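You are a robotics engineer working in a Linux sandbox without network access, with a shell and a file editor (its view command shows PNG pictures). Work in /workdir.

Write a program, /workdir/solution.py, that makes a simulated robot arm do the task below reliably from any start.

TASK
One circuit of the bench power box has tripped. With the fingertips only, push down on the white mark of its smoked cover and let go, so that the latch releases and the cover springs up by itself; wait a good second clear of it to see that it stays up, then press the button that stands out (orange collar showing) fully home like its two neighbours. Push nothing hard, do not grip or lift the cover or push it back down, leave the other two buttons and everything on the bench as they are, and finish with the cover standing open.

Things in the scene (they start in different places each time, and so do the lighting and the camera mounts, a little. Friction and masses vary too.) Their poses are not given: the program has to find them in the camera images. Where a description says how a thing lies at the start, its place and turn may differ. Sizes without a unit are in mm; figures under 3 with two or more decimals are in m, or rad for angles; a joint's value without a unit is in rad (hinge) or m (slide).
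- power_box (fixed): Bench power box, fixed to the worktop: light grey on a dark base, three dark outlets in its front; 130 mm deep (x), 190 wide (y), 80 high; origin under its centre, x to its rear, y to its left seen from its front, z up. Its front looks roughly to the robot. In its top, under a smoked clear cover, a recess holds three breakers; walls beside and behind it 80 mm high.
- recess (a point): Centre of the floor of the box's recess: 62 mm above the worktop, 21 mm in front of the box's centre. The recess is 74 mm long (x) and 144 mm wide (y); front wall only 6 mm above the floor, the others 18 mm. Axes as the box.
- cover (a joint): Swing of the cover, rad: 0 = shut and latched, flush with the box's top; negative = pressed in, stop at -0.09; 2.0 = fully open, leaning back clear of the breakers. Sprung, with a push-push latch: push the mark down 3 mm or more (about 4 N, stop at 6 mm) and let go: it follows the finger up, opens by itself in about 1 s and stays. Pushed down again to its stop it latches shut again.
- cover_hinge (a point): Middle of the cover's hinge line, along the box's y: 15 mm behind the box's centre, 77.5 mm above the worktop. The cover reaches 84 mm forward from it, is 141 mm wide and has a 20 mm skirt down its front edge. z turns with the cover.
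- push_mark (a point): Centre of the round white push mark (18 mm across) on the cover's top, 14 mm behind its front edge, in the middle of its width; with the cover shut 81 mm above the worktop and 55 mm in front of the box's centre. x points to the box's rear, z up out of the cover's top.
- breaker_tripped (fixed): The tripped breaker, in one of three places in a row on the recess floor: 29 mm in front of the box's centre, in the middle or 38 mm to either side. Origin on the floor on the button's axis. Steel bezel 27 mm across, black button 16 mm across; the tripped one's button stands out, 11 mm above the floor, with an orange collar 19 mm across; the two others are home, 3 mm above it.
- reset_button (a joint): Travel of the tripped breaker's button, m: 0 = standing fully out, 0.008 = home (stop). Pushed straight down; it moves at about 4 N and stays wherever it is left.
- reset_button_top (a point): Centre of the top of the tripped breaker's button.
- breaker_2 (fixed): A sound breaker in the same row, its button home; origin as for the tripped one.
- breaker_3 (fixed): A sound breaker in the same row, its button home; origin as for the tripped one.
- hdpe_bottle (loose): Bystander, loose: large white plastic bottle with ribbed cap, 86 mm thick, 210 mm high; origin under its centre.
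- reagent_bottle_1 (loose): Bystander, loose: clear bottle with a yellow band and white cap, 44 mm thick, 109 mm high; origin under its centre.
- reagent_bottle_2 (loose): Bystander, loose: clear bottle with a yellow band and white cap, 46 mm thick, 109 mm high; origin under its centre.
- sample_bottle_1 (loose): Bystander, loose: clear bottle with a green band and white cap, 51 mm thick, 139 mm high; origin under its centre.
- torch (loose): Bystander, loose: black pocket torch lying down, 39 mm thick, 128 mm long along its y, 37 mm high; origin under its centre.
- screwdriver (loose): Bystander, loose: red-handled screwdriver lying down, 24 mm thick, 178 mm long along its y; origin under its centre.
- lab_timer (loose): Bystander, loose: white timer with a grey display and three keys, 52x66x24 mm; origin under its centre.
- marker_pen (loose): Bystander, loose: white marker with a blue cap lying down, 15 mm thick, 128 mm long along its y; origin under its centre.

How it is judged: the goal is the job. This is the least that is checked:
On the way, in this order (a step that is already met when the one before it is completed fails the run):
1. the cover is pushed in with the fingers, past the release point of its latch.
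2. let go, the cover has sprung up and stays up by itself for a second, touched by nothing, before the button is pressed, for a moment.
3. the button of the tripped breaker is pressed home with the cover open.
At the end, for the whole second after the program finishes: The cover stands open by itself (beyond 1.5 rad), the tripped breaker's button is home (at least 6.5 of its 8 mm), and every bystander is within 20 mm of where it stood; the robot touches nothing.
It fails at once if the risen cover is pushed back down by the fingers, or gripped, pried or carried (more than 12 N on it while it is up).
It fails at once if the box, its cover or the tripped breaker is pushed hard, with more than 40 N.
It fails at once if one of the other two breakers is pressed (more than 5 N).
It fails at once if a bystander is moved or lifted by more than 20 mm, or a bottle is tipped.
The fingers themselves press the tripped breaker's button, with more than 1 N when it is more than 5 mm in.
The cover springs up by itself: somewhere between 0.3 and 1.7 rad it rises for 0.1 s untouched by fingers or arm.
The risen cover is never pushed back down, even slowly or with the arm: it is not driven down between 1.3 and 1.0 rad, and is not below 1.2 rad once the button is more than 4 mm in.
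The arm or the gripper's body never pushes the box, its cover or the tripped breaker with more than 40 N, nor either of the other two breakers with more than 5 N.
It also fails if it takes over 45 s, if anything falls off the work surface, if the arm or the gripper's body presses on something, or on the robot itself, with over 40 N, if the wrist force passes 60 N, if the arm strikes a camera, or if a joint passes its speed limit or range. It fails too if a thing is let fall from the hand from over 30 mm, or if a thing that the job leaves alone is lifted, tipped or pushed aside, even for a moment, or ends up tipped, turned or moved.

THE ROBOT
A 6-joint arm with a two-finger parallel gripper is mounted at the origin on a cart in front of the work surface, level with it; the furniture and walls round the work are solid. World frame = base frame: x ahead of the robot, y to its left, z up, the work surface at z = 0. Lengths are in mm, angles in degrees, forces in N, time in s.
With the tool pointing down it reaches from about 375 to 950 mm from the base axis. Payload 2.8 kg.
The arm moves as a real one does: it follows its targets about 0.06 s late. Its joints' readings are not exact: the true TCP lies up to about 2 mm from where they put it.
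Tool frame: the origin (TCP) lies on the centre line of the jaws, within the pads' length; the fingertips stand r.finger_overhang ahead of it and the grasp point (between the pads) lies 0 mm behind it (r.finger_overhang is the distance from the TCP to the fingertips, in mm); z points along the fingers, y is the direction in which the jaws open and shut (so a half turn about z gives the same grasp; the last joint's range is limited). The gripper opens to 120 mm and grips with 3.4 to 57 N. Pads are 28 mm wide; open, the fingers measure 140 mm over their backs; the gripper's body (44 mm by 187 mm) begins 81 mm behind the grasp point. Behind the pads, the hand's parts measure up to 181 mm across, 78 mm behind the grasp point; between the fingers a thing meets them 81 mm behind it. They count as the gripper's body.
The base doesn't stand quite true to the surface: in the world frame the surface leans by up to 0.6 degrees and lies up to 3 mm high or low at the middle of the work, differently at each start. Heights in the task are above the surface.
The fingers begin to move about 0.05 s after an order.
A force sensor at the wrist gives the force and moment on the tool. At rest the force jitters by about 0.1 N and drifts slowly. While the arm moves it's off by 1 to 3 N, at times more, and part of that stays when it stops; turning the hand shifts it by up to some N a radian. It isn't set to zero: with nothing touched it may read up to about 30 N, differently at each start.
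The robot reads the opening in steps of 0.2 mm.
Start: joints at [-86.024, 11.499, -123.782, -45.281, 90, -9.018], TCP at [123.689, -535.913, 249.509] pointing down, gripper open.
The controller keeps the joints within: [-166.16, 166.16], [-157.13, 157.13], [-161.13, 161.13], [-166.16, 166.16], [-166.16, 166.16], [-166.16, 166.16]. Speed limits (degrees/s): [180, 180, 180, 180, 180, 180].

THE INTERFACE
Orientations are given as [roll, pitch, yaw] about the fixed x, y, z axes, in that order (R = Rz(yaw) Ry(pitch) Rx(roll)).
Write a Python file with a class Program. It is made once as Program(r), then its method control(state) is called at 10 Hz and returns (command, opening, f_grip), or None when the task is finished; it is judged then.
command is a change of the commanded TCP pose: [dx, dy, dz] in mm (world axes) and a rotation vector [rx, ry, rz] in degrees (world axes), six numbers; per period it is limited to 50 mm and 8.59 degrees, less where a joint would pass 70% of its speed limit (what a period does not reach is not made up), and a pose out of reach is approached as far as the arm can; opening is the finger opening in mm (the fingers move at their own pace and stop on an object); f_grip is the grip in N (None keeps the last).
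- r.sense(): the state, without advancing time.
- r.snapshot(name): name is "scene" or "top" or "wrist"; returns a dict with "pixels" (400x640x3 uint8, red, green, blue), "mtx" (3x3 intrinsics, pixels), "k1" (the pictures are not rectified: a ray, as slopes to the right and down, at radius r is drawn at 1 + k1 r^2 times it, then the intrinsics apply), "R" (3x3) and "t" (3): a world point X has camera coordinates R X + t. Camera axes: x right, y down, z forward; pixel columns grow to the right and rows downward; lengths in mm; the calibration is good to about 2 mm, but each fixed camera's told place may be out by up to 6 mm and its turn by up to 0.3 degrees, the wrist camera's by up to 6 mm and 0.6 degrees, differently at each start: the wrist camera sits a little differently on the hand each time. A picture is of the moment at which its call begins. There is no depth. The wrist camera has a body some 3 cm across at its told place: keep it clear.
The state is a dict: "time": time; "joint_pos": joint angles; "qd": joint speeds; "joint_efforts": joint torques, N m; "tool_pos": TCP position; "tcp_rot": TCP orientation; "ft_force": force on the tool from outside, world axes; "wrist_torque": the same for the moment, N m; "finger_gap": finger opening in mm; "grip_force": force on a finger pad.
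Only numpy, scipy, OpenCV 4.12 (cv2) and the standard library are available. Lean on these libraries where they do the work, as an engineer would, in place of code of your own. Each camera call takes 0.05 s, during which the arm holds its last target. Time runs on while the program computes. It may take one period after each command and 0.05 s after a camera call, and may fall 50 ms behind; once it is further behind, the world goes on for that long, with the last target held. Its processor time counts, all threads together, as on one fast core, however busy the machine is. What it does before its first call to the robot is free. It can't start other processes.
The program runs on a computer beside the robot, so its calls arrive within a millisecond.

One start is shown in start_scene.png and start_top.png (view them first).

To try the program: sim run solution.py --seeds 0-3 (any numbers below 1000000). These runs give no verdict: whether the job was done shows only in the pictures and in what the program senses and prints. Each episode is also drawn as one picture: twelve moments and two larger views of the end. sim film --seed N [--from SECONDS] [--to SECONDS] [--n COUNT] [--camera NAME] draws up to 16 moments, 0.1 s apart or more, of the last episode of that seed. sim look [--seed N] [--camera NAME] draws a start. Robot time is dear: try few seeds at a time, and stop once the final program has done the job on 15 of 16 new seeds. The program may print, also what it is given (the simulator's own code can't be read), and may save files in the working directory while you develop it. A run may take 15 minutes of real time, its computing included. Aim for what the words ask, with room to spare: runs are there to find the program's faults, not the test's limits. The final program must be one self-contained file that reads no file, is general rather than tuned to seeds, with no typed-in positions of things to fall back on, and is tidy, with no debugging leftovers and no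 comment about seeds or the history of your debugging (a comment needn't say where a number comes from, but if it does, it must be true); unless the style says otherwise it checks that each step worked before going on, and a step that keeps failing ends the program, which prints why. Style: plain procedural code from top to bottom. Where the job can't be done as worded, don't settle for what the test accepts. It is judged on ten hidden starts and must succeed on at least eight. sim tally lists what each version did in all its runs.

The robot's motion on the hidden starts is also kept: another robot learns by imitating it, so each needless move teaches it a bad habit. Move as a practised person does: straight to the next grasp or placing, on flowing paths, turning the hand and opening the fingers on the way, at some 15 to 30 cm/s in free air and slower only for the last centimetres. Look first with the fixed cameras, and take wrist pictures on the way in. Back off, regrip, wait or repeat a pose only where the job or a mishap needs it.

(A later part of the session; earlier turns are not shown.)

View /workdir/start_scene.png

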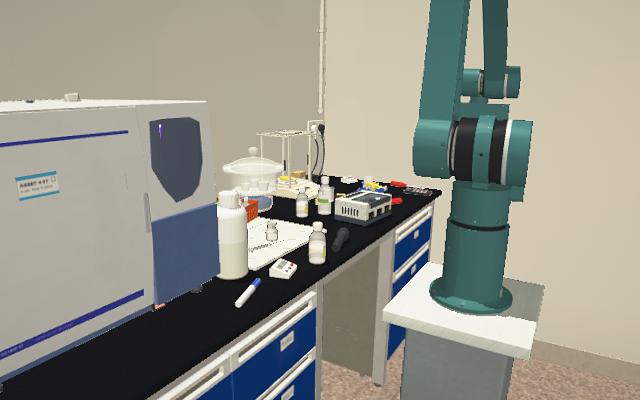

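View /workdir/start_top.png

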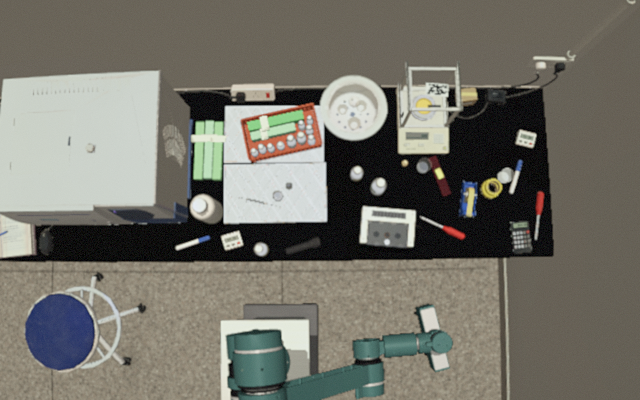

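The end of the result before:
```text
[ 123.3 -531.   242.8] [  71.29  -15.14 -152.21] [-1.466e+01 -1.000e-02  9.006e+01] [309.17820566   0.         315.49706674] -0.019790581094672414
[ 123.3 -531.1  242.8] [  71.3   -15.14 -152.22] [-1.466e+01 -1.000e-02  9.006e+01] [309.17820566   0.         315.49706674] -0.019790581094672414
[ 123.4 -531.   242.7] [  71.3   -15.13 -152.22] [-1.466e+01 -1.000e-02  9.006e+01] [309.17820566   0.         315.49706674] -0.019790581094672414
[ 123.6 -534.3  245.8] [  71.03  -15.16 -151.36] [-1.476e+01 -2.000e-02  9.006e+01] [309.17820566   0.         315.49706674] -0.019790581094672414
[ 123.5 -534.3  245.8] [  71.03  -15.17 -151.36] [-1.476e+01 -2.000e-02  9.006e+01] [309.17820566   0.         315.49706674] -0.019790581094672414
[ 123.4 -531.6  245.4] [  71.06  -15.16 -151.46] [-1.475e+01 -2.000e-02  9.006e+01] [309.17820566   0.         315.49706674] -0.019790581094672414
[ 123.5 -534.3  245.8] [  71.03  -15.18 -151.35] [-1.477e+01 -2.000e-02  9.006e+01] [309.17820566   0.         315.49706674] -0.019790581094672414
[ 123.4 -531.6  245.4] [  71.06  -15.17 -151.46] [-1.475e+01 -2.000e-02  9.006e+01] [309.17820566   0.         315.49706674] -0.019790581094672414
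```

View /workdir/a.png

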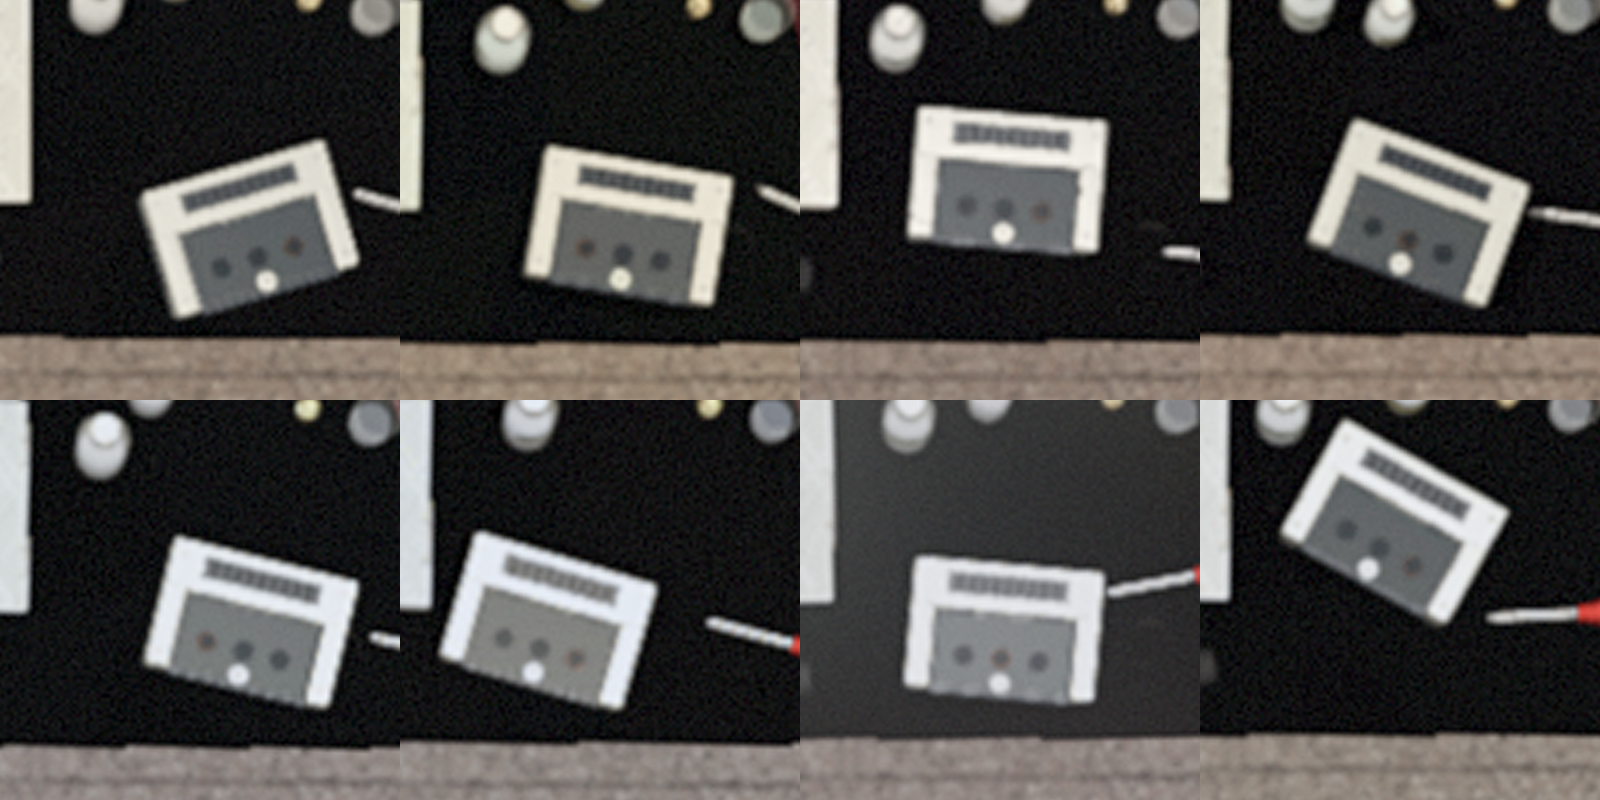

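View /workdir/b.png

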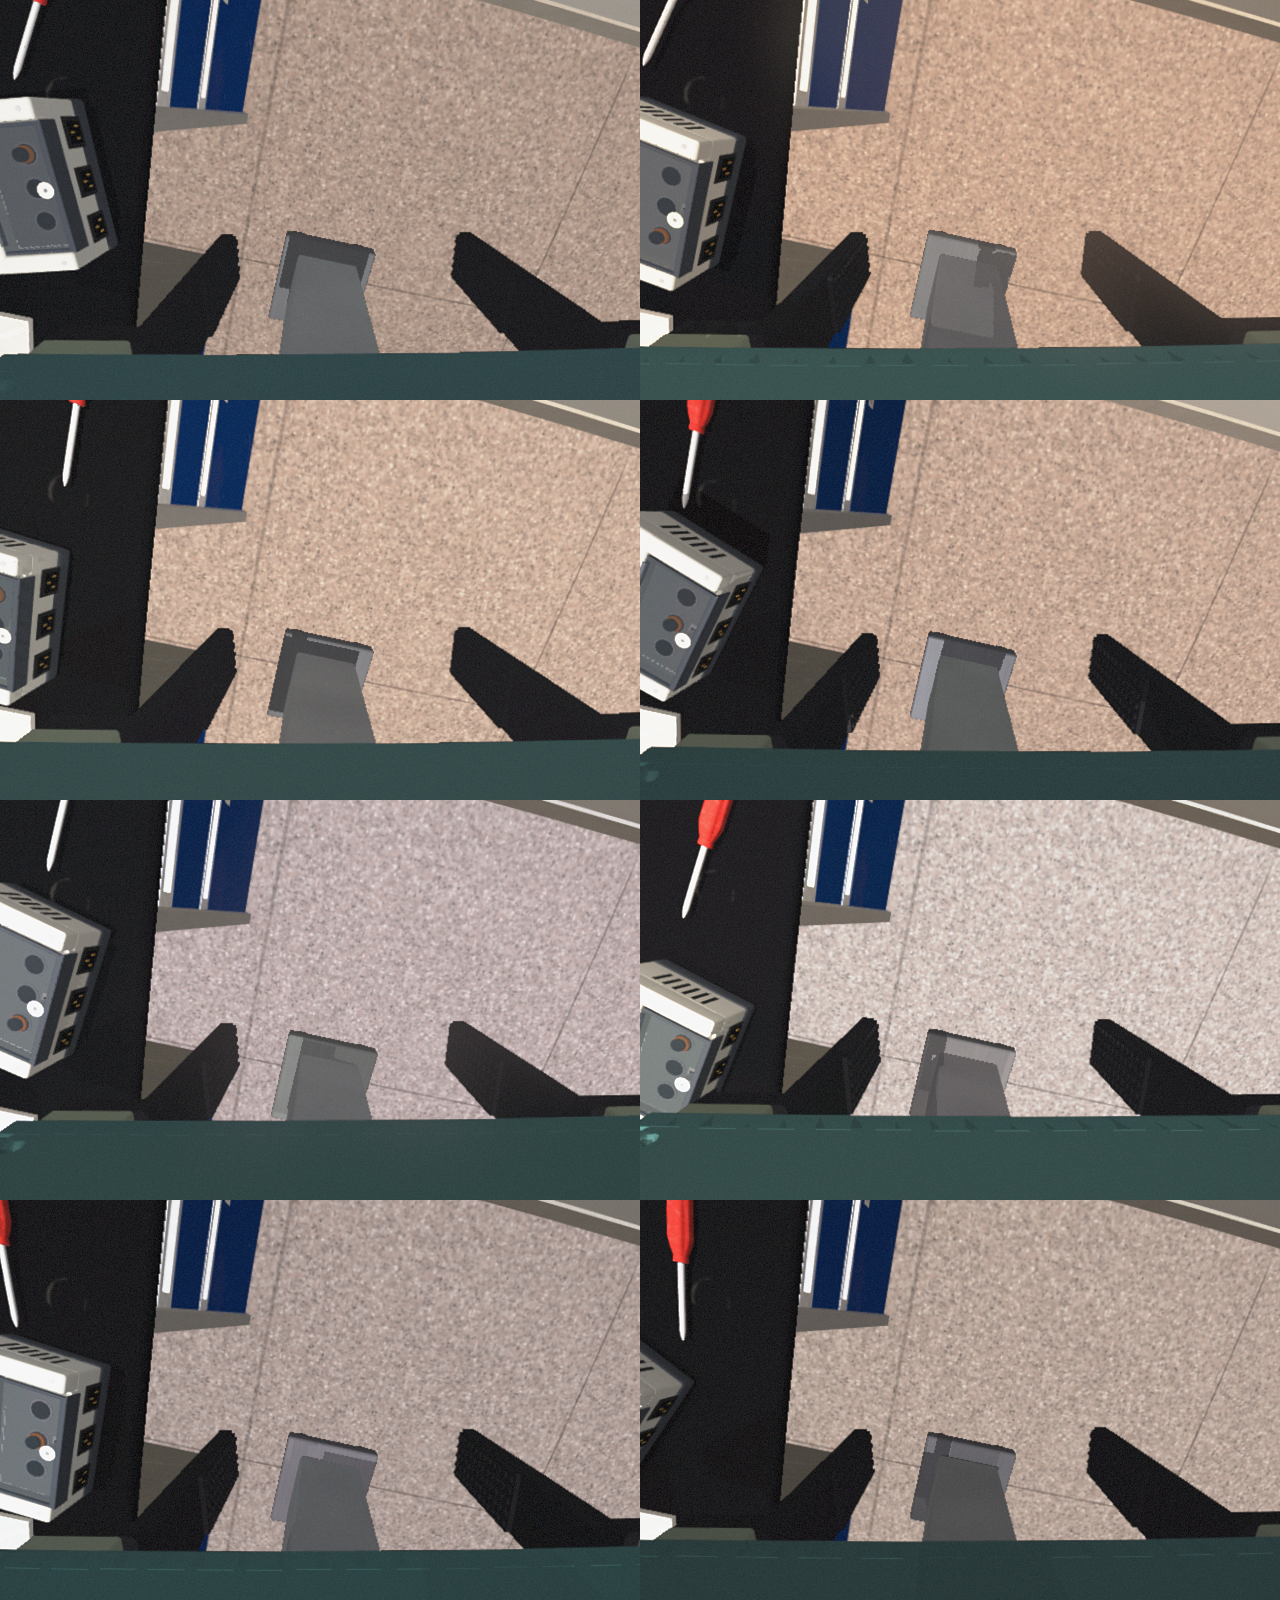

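```bash
cd /workdir; cat > base.py <<'E'
import cv2
import numpy as np
from scipy.spatial.transform import Rotation
cv2.setNumThreads(1)
def project(cam, points):
    p = np.asarray(points, float) @ np.asarray(cam["R"]).T + cam["t"]
    s = p[..., :2] / p[..., 2:]
    s = s * (1 + cam["k1"] * (s * s).sum(-1, keepdims=True))
    k = np.asarray(cam["mtx"])
    return s * [k[0, 0], k[1, 1]] + k[:2, 2]
def box_shade(x, y):
    g = np.zeros(x.shape, np.float32)
    g[(abs(x) < 65) & (abs(y) < 95)] = 1.0
    g[(x > -69) & (x < 16) & (abs(y) < 72)] = 0.4
    g[(x > 31) & (x < 51) & (abs(y) < 58)] = 0.4
    g[np.hypot(x + 55, y) < 9] = 1.0
    return g
def template(yaw,step,half=112):
    a=np.arange(-half,half+.1,step/2)
    n=int(half/step); a=(np.arange((2*n+1)*2)-(2*n+.5))*step/2
    x,y=np.meshgrid(a,a,indexing='ij');c,s=np.cos(np.radians(yaw)),np.sin(np.radians(yaw))
    return cv2.resize(box_shade(c*x+s*y,-s*x+c*y),None,fx=.5,fy=.5,interpolation=cv2.INTER_AREA),n
def search(cam,xs,ys,yaws):
    x,y=np.meshgrid(xs,ys,indexing='ij')
    uv=project(cam,np.dstack([x,y,x*0+80])).astype('f4')
    g=cv2.remap(cv2.cvtColor(cam['pixels'],cv2.COLOR_RGB2GRAY),uv,None,cv2.INTER_LINEAR).astype('f4')
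    best=(-1,)
    for yaw in yaws:
        t,n=template(yaw,xs[1]-xs[0])
        _,v,_,(j,i)=cv2.minMaxLoc(cv2.matchTemplate(g,t,cv2.TM_CCOEFF_NORMED))
        best=max(best,(v,xs[i+n],ys[j+n],yaw))
    return best
def find_box(cam):
    v,x,y,yaw=search(cam,np.arange(200,1000,5.),np.arange(-1000,800,5.),range(-90,91,6))
    a=np.arange(-130,131,2.)
    return search(cam,x+a,y+a,yaw+np.arange(-5,6.))
E
cat > t.py <<'E'
from base import *
import pickle,glob,os,time
fs=sorted(glob.glob('d/c_*.pkl'),key=os.path.getmtime)
o=[]
for f in fs:
    d=pickle.load(open(f,'rb'));t=time.time();print(np.round(find_box(d['top']),2),time.time()-t)
    p=d['wrist']['pixels'][...,::-1]
    o.append(cv2.resize(np.hstack([p[200:310,180:260],p[200:310,430:510]]),None,fx=5,fy=5,interpolation=cv2.INTER_NEAREST))
cv2.imwrite('a.png',np.vstack([np.hstack(o[:2]),np.hstack(o[4:6])]))
E
python3 t.py
cat base.py > ex.py; cat >> ex.py <<'E'
import pickle
def down(yaw): return Rotation.from_euler('xyz',[180,0,yaw],degrees=True)
class Program:
    def __init__(s,r):
        s.r=r; s.g=s.run(); s.log=[]; s.pics=[]; s.op=120
    def control(s,st):
        s.st=st; s.log.append((st,getattr(s,'p',None)))
        try: return next(s.g),s.op,20
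        except StopIteration:
            pickle.dump((s.log,s.pics),open('/workdir/d/ex.pkl','wb')); return None
    def snap(s,n='wrist'):
        st=s.r.sense(); c=s.r.snapshot(n); c['st']=st; c['name']=n; s.pics.append(c); return c
    def move(s,p,R,n):
        p0,R0=s.p,s.R; rv=(R*R0.inv()).as_rotvec(degrees=True); u0=0
        for i in range(1,n+1):
            u=i/n; u=u*u*(3-2*u); s.p=p0+(p-p0)*u
            yield np.r_[(p-p0)*(u-u0),rv*(u-u0)]; u0=u
            if n==20 and i in(13,16): s.snap()
        s.R=R
    def wait(s,n):
        for i in range(n): yield np.zeros(6)
    def run(s):
        s.snap()
        v,x,y,yaw=find_box(s.snap('top')); print(v,x,y,yaw)
        yield from s.wait(6)
        s.snap()
        s.p=s.st['tool_pos'].copy(); s.R=Rotation.from_euler('xyz',s.st['tcp_rot'],degrees=True)
        s.op=0
        yield from s.wait(15)
        s.snap()
        B=Rotation.from_euler('z',yaw,degrees=True); o=np.array([x,y,0])
        yield from s.move(o+B.apply([-70,0,175]),down(yaw),20)
        yield from s.wait(5); s.snap()
        for p,a in (([-55,0,200],-80),([-30,0,190],70),([-105,0,125],0)):
            yield from s.move(o+B.apply(p),down(yaw+a),28 if a else 18)
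            yield from s.wait(5); s.snap()
        s.snap('scene')
E
sim run ex.py --seeds 0
```

View /workdir/a.png

```text
[   0.96  472.   -450.     17.  ] 0.04950237274169922
[   0.97  475.   -428.    -10.  ] 0.04269289970397949
[   0.97  522.   -407.     -5.  ] 0.04227137565612793
[   0.97  488.   -420.    -21.  ] 0.04029393196105957
[   0.96  478.   -452.    -14.  ] 0.039873361587524414
[   0.96  480.   -348.    -17.  ] 0.04149365425109863
[   0.96  472.   -403.     -5.  ] 0.04100155830383301
[   0.93  578.   -395.    -29.  ] 0.040611982345581055
seed 0: ran (15.35 s)
  peaks (forces smoothed over 0.04 s; joint_speed as a share of its limit): {'wrist_N': 3.53, 'joint_speed': 0.44}
  printed:
    0.9562704563140869 472.0 -450.0 17.0
seed 0 drawn, picture: /workdir/pics/film_9_0.png
1 run
```

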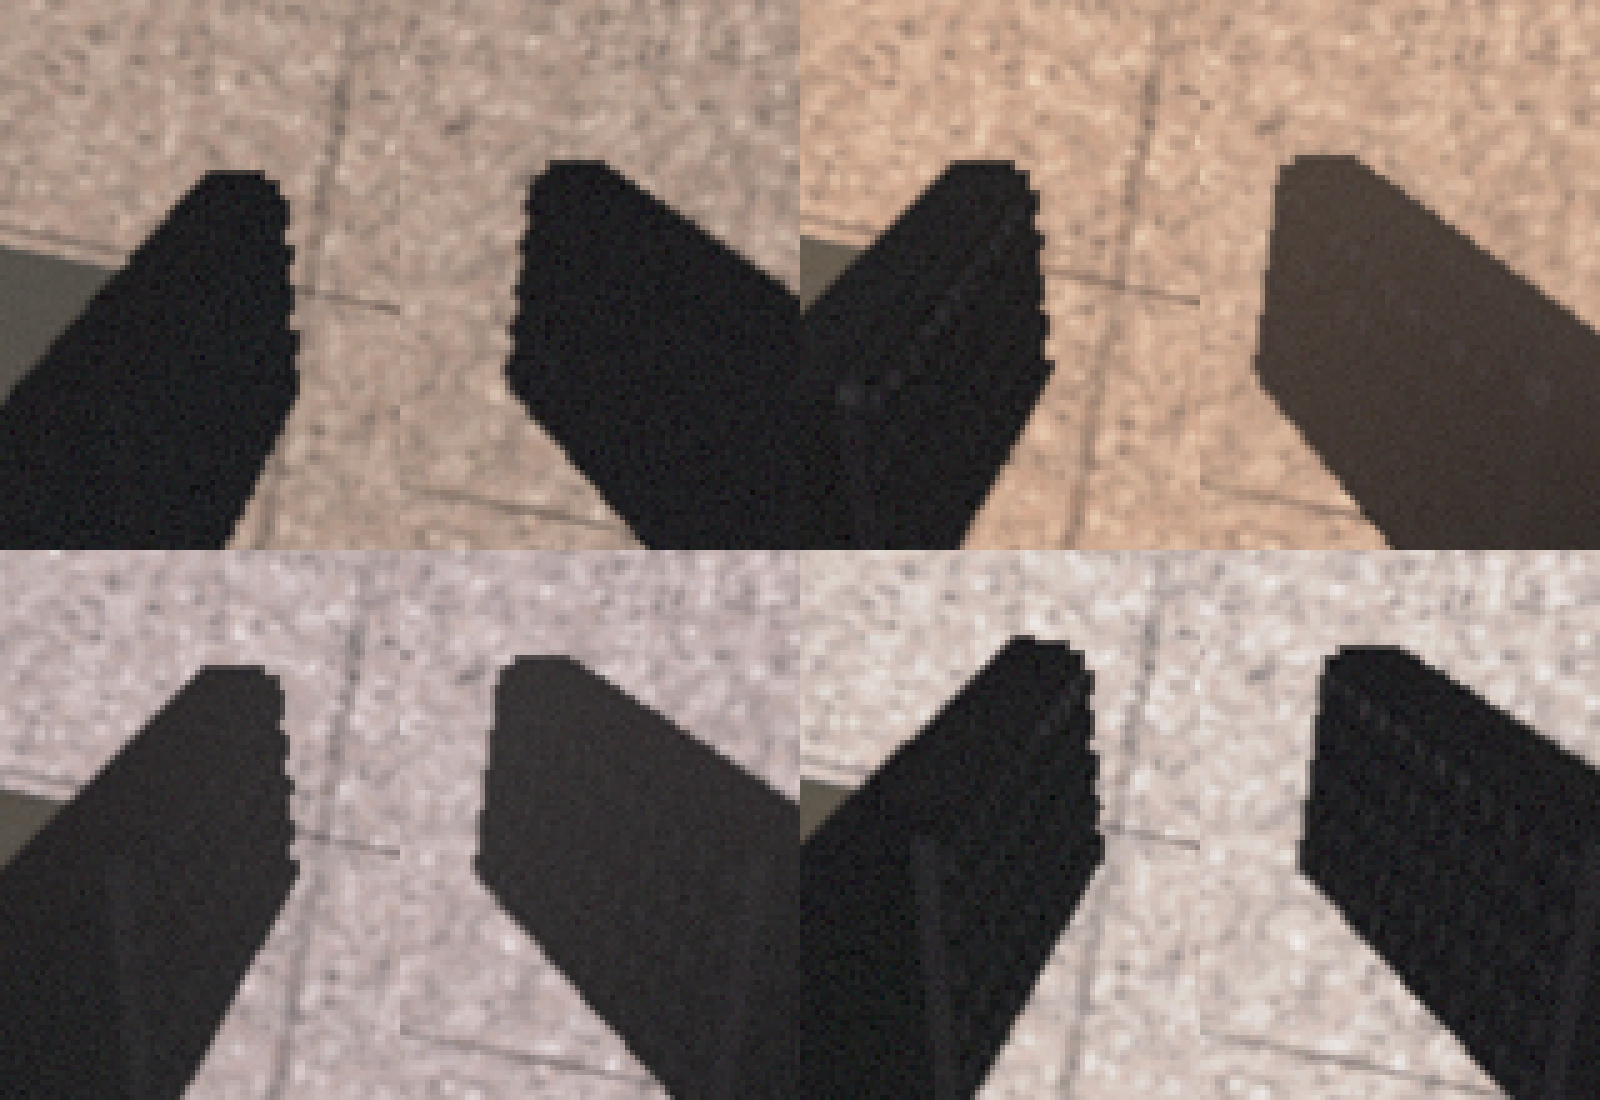

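```bash
cd /workdir; cat > t.py <<'E'
from base import *
import pickle
np.set_printoptions(precision=2,suppress=True,linewidth=170)
log,pics=pickle.load(open('d/ex.pkl','rb'))
for st,p in log[:52]+log[-8:]: print(round(st['time'],2),st['tool_pos'],p,st['tcp_rot'],st['ft_force'],st['finger_gap'])
w=[c for c in pics if c['name']=='wrist']
for c in w:
    st=c['st'];R=Rotation.from_euler('xyz',st['tcp_rot'],degrees=True).as_matrix()
    print(st['time'],(R.T@(-np.array(c['R']).T@c['t']-st['tool_pos'])),Rotation.from_matrix(R.T@np.array(c['R']).T).as_euler('xyz',degrees=True))
im=[c['pixels'][...,::-1] for c in w[2:]+pics[-1:]]
cv2.imwrite('b.png',np.vstack([np.hstack(im[i:i+2]) for i in range(0,8,2)]))
E
python3 t.py
```

View /workdir/b.png

```text
0.0 [ 123.34 -531.04  242.76] None [-179.85    0.94  -77.  ] [ 3.09  5.86 -9.81] 119.974
0.2 [ 123.35 -531.04  242.74] None [-179.85    0.94  -77.  ] [ 2.46  6.26 -9.8 ] 119.974
0.3 [ 123.37 -531.3   243.1 ] None [-179.86    0.89  -77.  ] [ 2.71  5.64 -9.1 ] 119.974
0.4 [ 123.38 -531.42  243.24] None [-179.86    0.87  -77.  ] [ 2.7   5.44 -8.65] 119.974
0.5 [ 123.35 -531.13  242.86] None [-179.85    0.92  -77.  ] [ 2.97  5.67 -9.74] 119.974
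0.6 [ 123.38 -531.36  243.17] None [-179.86    0.88  -77.  ] [ 2.81  5.4  -9.25] 119.974
0.7 [ 123.37 -531.31  243.09] None [-179.86    0.89  -77.  ] [ 2.67  5.55 -9.29] 119.974
0.85 [ 123.36 -531.27  243.05] [ 123.37 -531.31  243.09] [-179.86    0.9   -77.  ] [ 3.14  5.44 -9.27] 113.73
0.95 [ 123.37 -531.23  243.  ] [ 123.37 -531.31  243.09] [-179.86    0.9   -77.  ] [ 3.    5.31 -9.43] 88.977
1.05 [ 123.38 -531.33  243.13] [ 123.37 -531.31  243.09] [-179.86    0.88  -77.  ] [ 3.08  5.49 -9.27] 60.879000000000005
1.15 [ 123.36 -531.25  243.03] [ 123.37 -531.31  243.09] [-179.86    0.9   -77.  ] [ 3.27  5.73 -9.48] 32.335
1.25 [ 123.37 -531.28  243.06] [ 123.37 -531.31  243.09] [-179.86    0.89  -77.  ] [ 3.09  5.69 -9.4 ] 6.6899999999999995
1.35 [ 123.37 -531.31  243.09] [ 123.37 -531.31  243.09] [-179.86    0.89  -77.  ] [ 3.22  5.49 -9.28] 0.892
1.45 [ 123.36 -531.26  243.04] [ 123.37 -531.31  243.09] [-179.86    0.9   -77.  ] [ 3.12  5.73 -9.23] 0.446
1.55 [ 123.37 -531.28  243.07] [ 123.37 -531.31  243.09] [-179.86    0.89  -77.  ] [ 3.23  5.7  -9.26] 0.446
1.65 [ 123.37 -531.28  243.07] [ 123.37 -531.31  243.09] [-179.86    0.89  -77.  ] [ 3.25  6.   -9.13] 0.446
1.75 [ 123.36 -531.27  243.06] [ 123.37 -531.31  243.09] [-179.86    0.9   -77.  ] [ 3.52  5.9  -9.52] 0.446
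1.85 [ 123.37 -531.29  243.07] [ 123.37 -531.31  243.09] [-179.86    0.89  -77.  ] [ 3.42  6.06 -9.4 ] 0.446
1.95 [ 123.37 -531.28  243.06] [ 123.37 -531.31  243.09] [-179.86    0.9   -77.  ] [ 3.5   5.86 -9.28] 0.446
2.05 [ 123.37 -531.27  243.06] [ 123.37 -531.31  243.09] [-179.86    0.9   -77.  ] [ 3.34  5.67 -9.51] 0.446
2.15 [ 123.37 -531.28  243.07] [ 123.37 -531.31  243.09] [-179.86    0.89  -77.  ] [ 3.28  5.9  -9.58] 0.446
2.25 [ 123.37 -531.27  243.05] [ 123.37 -531.31  243.09] [-179.86    0.9   -77.  ] [ 3.15  5.93 -9.51] 0.446
2.4 [ 123.36 -531.28  243.06] [ 125.41 -530.86  242.6 ] [-179.86    0.89  -76.86] [ 3.12  5.93 -9.66] 0.446
2.5 [ 126.37 -530.96  243.32] [ 131.26 -529.6   241.18] [-179.87    0.79  -75.58] [  2.08   5.7  -10.1 ] 0.446
2.6 [ 134.29 -531.35  245.23] [ 140.48 -527.61  238.95] [-179.95    0.27  -73.03] [ 1.9   4.47 -8.92] 0.446
2.7 [ 145.04 -529.85  243.83] [ 152.66 -524.98  236.01] [-179.98    0.12  -69.46] [  1.99   6.82 -10.6 ] 0.446
2.8 [ 158.47 -527.91  241.48] [ 167.38 -521.8   232.45] [179.99  -0.02 -64.98] [  3.23   5.48 -10.94] 0.446
2.9 [ 174.11 -524.74  237.79] [ 184.21 -518.16  228.38] [179.97  -0.06 -59.72] [ 2.3   4.31 -8.46] 0.446
3.0 [ 191.77 -520.41  233.02] [ 202.73 -514.16  223.91] [-179.96   -0.06  -53.83] [-0.19  2.59 -8.12] 0.446
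3.1 [ 210.54 -514.72  226.92] [ 222.52 -509.89  219.12] [-179.83    0.04  -47.45] [ 2.23  7.35 -8.21] 0.446
3.2 [ 230.43 -509.34  220.96] [ 243.16 -505.43  214.13] [-179.71    0.09  -40.7 ] [-0.45  4.2  -9.72] 0.446
3.3 [ 251.28 -505.22  216.24] [ 264.21 -500.89  209.05] [-179.71   -0.04  -33.75] [ 0.29  3.86 -9.69] 0.446
3.4 [ 272.27 -500.67  211.04] [ 285.27 -496.34  203.96] [-179.67   -0.11  -26.72] [-1.59  3.37 -8.23] 0.446
3.5 [ 293.08 -496.23  205.94] [ 305.9  -491.88  198.97] [-179.65   -0.2   -19.76] [  0.36   5.05 -11.05] 0.446
3.6 [ 313.25 -491.89  200.94] [ 325.69 -487.61  194.18] [-179.63   -0.28  -13.01] [ -2.52   4.43 -11.52] 0.446
3.75 [ 331.57 -488.67  196.56] [ 344.21 -483.61  189.71] [-179.7    -0.36   -6.58] [-3.3   1.73 -8.95] 0.446
3.85 [ 349.67 -484.46  192.15] [ 361.04 -479.97  185.64] [-179.69   -0.42   -0.73] [-0.33  2.5  -9.14] 0.446
3.95 [ 365.91 -480.59  187.95] [ 375.76 -476.79  182.08] [-179.64   -0.52    4.58] [ -1.51   3.92 -10.29] 0.446
4.1 [ 378.79 -478.79  185.14] [ 387.95 -474.16  179.14] [-179.76   -0.56    9.09] [-2.77  0.14 -8.81] 0.446
4.2 [ 390.14 -476.11  182.55] [ 397.17 -472.17  176.91] [-179.77   -0.62   12.66] [-0.99  1.05 -8.54] 0.446
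4.3 [ 398.04 -474.12  180.4 ] [ 403.02 -470.91  175.49] [-179.74   -0.68   15.21] [-1.44  2.05 -9.08] 0.446
4.4 [ 402.83 -473.9   180.05] [ 405.06 -470.47  175.  ] [-179.87   -0.76   16.58] [-2.64  2.49 -9.58] 0.446
4.5 [ 404.41 -474.47  180.67] [ 405.06 -470.47  175.  ] [179.99  -0.81  16.95] [-1.86  1.96 -9.44] 0.446
4.6 [ 404.56 -474.77  180.93] [ 405.06 -470.47  175.  ] [179.94  -0.83  16.96] [-2.    1.99 -9.45] 0.446
4.7 [ 404.73 -475.01  181.18] [ 405.06 -470.47  175.  ] [179.91  -0.85  16.96] [-2.46  1.68 -9.32] 0.446
4.8 [ 404.91 -475.13  181.35] [ 405.06 -470.47  175.  ] [179.88  -0.87  16.96] [-2.2   1.84 -9.65] 0.446
4.9 [ 404.99 -475.22  181.45] [ 405.06 -470.47  175.  ] [179.87  -0.88  16.97] [-2.1   1.86 -9.51] 0.446
5.05 [ 405.32 -475.08  181.53] [ 405.11 -470.45  175.09] [179.86  -0.89  17.  ] [-2.31  1.73 -9.51] 0.446
5.15 [ 405.59 -474.94  181.58] [ 405.27 -470.4   175.36] [179.86  -0.89  16.4 ] [ -3.16   1.5  -10.15] 0.446
5.25 [ 405.87 -474.9   181.72] [ 405.52 -470.33  175.8 ] [179.86  -0.9   15.23] [-2.27  0.81 -9.21] 0.446
5.35 [ 406.2  -474.86  181.86] [ 405.85 -470.22  176.38] [179.87  -0.91  13.57] [-2.03  2.28 -8.88] 0.446
5.45 [ 406.66 -474.79  182.07] [ 406.27 -470.1   177.11] [179.87  -0.92  11.48] [-2.46  2.04 -9.19] 0.446
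13.25 [ 379.78 -484.1   136.24] [ 374.05 -479.95  127.23] [179.86  -0.79  21.31] [-2.17  1.76 -9.62] 0.446
13.35 [ 377.42 -484.84  134.04] [ 372.23 -480.5   125.58] [179.86  -0.8   19.02] [-1.57  1.59 -9.24] 0.446
13.45 [ 375.59 -485.3   132.81] [ 371.59 -480.7   125.  ] [179.81  -0.82  17.72] [-2.55  2.56 -8.57] 0.446
13.55 [ 373.92 -485.25  132.03] [ 371.59 -480.7   125.  ] [179.84  -0.81  17.26] [-2.43  2.29 -9.57] 0.446
13.65 [ 373.14 -485.36  131.83] [ 371.59 -480.7   125.  ] [179.84  -0.84  17.14] [-2.3   1.77 -9.64] 0.446
13.75 [ 372.54 -485.33  131.58] [ 371.59 -480.7   125.  ] [179.86  -0.86  17.08] [-2.24  1.86 -9.4 ] 0.446
13.85 [ 372.21 -485.38  131.49] [ 371.59 -480.7   125.  ] [179.86  -0.87  17.04] [-2.17  1.84 -9.41] 0.446
13.95 [ 372.03 -485.37  131.42] [ 371.59 -480.7   125.  ] [179.87  -0.88  17.02] [-2.47  1.95 -9.33] 0.446
0.0 [  71.    -15.17 -151.26] [-14.78  -0.03  90.06]
0.7 [  71.    -15.17 -151.26] [-14.78  -0.03  90.06]
2.25 [  71.01  -15.16 -151.28] [-14.77  -0.03  90.06]
3.6 [  71.01  -15.16 -151.28] [-14.77  -0.02  90.06]
3.95 [  71.    -15.16 -151.26] [-14.78  -0.03  90.06]
4.9 [  71.01  -15.17 -151.26] [-14.77  -0.03  90.06]
8.25 [  71.    -15.17 -151.28] [-14.77  -0.03  90.06]
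11.6 [  71.01  -15.16 -151.26] [-14.78  -0.03  90.06]
13.95 [  71.01  -15.16 -151.27] [-14.78  -0.03  90.06]
```

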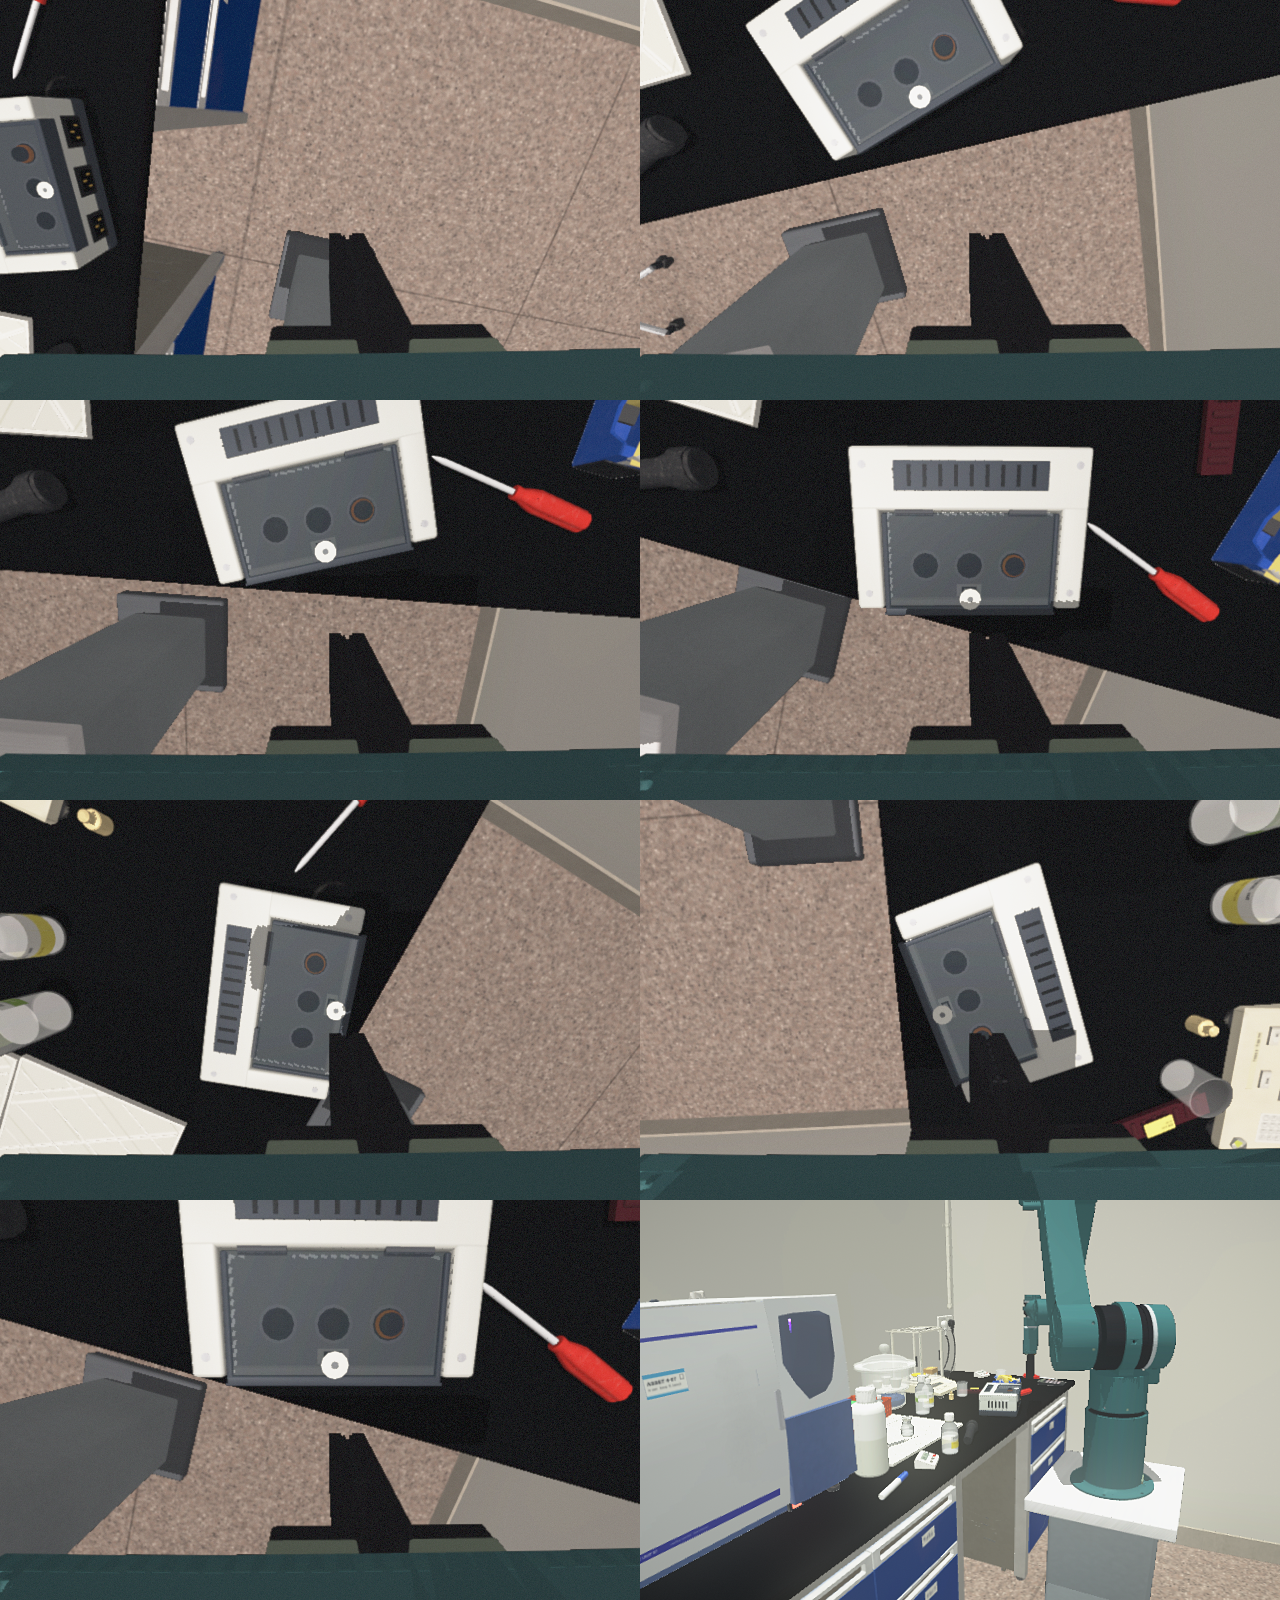

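```bash
cd /workdir; cat > t.py <<'E'
from base import *
import pickle,glob,os
from scipy.ndimage import map_coordinates,gaussian_filter1d
from scipy.optimize import least_squares
np.set_printoptions(precision=2,suppress=True,linewidth=170)
log,pics=pickle.load(open('d/ex.pkl','rb'))
w=[c for c in pics if c['name']=='wrist']
def tool(c): return Rotation.from_euler('xyz',c['st']['tcp_rot'],degrees=True).as_matrix(),c['st']['tool_pos']
def corr(c,e):
    R,p=tool(c); Rc=np.array(c['R']); C=-Rc.T@c['t']+R@e[:3]; Rc=Rotation.from_rotvec(e[3:6],degrees=True).as_matrix()@Rc
    return dict(c,R=Rc,t=-Rc@C)
def model(g=(95,65,9)):
    P=[];N=[]
    for x in np.arange(-55,56,5):
        for s in(-1,1):P.append([x,s*g[0],80]);N.append([0,s,0])
    for y in np.arange(-85,86,7):P.append([g[1],y,80]);N.append([1,0,0])
    for a in np.radians(np.arange(0,360,10)):n=np.array([np.cos(a),np.sin(a),0]);P.append([-55,0,81]+g[2]*n);N.append(n)
    return np.array(P,float),np.array(N,float)
def edges(c,P,N,reach):
    s=np.arange(-reach,reach+.01,.25); uv=project(c,P[:,None]+s[None,:,None]*N[:,None])
    g=cv2.cvtColor(c['pixels'],cv2.COLOR_RGB2GRAY).astype('f4')
    v=map_coordinates(g,[uv[...,1],uv[...,0]],order=1,cval=np.nan); d=-gaussian_filter1d(v,2.5,axis=1,order=1)
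    ok=np.isfinite(d).all(1); d=np.nan_to_num(d); k=d.argmax(1); ok&=d.max(1)>3
    return uv[np.arange(len(k)),k],ok
def W(b,P): R=Rotation.from_euler('z',b[3],degrees=True); return R.apply(P)+b[:3]
def res(c,b,g,uv):
    P,N=model(g); a=project(c,W(b,P)); n=project(c,W(b,P+N))-a; n/=np.linalg.norm(n,axis=1)[:,None]
    return ((uv-a)*n).sum(1)
obs=[]
for c in w[3:]:
    b=np.array([472,-450,0,17.])
    for reach in(16,8,3):
        P,N=model(); uv,ok=edges(c,W(b,P),W(b,N)-b[:3],reach)
        f=least_squares(lambda b:res(c,b,(95,65,9),uv)[ok],b,loss='soft_l1',f_scale=.5);b=f.x
    print(b,ok.sum(),np.median(abs(f.fun))); obs.append((c,uv,ok))
def F(q): return np.concatenate([res(corr(c,q[4:10]),q[:4],(95,q[10],q[11]),uv)[ok] for c,uv,ok in obs[1:]]+[q[4:7]/6,q[7:10]/.5])
f=least_squares(F,np.r_[b,np.zeros(6),65,9],loss='soft_l1',f_scale=.5);print(f.x,np.median(abs(f.fun)))
o=[]
for c in (w[1],w[2]):
  c=corr(c,f.x[4:10]);R,p=tool(c)
  x,y=np.meshgrid(np.arange(30,-40,-.1),np.arange(-80,80,.1),indexing='ij')
  uv=project(c,np.dstack([x,y,x*0+11])@R.T+p).astype('f4')
  im=cv2.remap(c['pixels'],uv,None,cv2.INTER_LINEAR)[...,::-1].copy(); g=im.mean(2)<90
  for yy in(-66,-64,-62,62,64,66,-6,-4,4,6):
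      k=g[:,int((yy+80)*10)].argmax(); print(yy,round(x[k,0],1),end='; ')
  print()
  for xx in range(12,-30,-2):
      r=g[int((30-xx)*10)]; print(xx,y[0,np.nonzero(np.diff(r))[0]].round(1),end='; ')
  im[::100]=(0,255,0);im[:,::100]=(0,255,0);o.append(im)
cv2.imwrite('a.png',np.vstack(o))
E
python3 t.py
```

View /workdir/a.png

```text
[ 464.28 -450.65   -3.4    16.72] 68 0.2762269674422274
[ 463.48 -452.58   -4.15   16.82] 88 0.3045460764701692
[ 463.33 -453.86   -4.05   16.85] 107 0.32778546654978113
[ 464.68 -447.24   -2.69   16.69] 107 0.03474002020370875
[ 468.16 -457.3    -3.59   17.01] 96 0.29895876323160575
[ 463.95 -454.07   -3.92   17.21] 76 0.3588607289339665
[ 467.95 -451.95  -16.53   16.55    2.97   -4.49   12.89   -0.42   -0.72   -0.42   65.15    9.08] 0.2916139815878044
-66 18.5; -64 18.5; -62 18.5; 62 18.3; 64 17.1; 66 15.6; -6 14.1; -4 13.5; 4 12.4; 6 11.7; 
12 [-72.4 -58.8 -32.4   4.8  55.1  71.7]; 10 [-74.5 -58.  -32.9  11.   54.8  74.7]; 8 [-78.1 -76.3 -58.6 -33.5  12.6  54.5  77.4]; 6 [-58.6 -36.1 -35.9 -34.1 -27.1 -22.2   9.6  54.8]; 4 [-58.3 -34.2 -27.8 -13.8   9.2  54.4]; 2 [-59.1 -34.7 -28.1  -6.1   8.7  55. ]; 0 [-58.  -35.3 -28.6   2.2   8.2  54.5]; -2 [-58.4 -35.9 -29.1   3.6   7.8  55. ]; -4 [-58.5 -38.6 -38.3 -36.1 -29.6   4.2   7.3  54.6]; -6 [-58.6 -36.6 -30.1   4.7   6.9  54.4]; -8 [-59.3 -37.2 -30.4   5.3   6.4  55.4]; -10 [-60.3 -37.8 -30.9  57.3]; -12 [-61.2 -36.2 -31.4  59. ]; -14 [-62.2 -32.5 -31.9  60.9]; -16 [-63.3  62.3]; -18 [-64.2 -33.1 -33.   64.3]; -20 [-65.4 -33.7 -33.4  66.1]; -22 [-66.5  67.8]; -24 [-66.9  69.7]; -26 [-68.2  71.1]; -28 [-68.9  73.3]; -66 30.0; -64 30.0; -62 30.0; 62 -36.7; 64 -36.7; 66 -36.8; -6 18.5; -4 17.2; 4 18.5; 6 18.5; 
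12 [-32.5   9.9]; 10 [-33.   11.4]; 8 [-77.7 -68.  -66.3 -33.6  12.6]; 6 [-74.  -36.1 -35.8 -34.1 -26.9 -23.5  13.3]; 4 [-75.6 -34.3 -27.6 -14.3  14.2]; 2 [-77.3 -34.8 -27.9 -11.4  15.1]; 0 [-78.8 -35.4 -28.4 -11.4  16.4]; -2 [-37.9 -37.8 -36.  -29.  -11.4  17.4]; -4 [-38.6 -38.2 -36.2 -29.2 -11.4  18.5]; -6 [-72.7 -71.5 -36.7 -29.8 -11.7  19.4]; -8 [-73.7 -72.  -37.3 -30.2 -11.3  20.5]; -10 [-74.6 -72.5 -37.8 -30.8 -11.3  21.7]; -12 [-76.7 -73.  -40.4 -40.1 -36.2 -31.4 -11.3  22.8]; -14 [-78.1 -73.5 -32.6 -31.5 -11.3  24. ]; -16 [-79.4 -73.9 -32.6 -32.1 -11.2  24.6]; -18 [-74.3 -33.1 -32.6 -11.2  25.7]; -20 [-74.8 -33.8 -32.8 -11.1  26.8]; -22 [-75.2 -10.7  28.1]; -24 [-75.6 -10.7  29. ]; -26 [-76.2 -10.7  30.1]; -28 [-76.7 -10.7  31.1];
```

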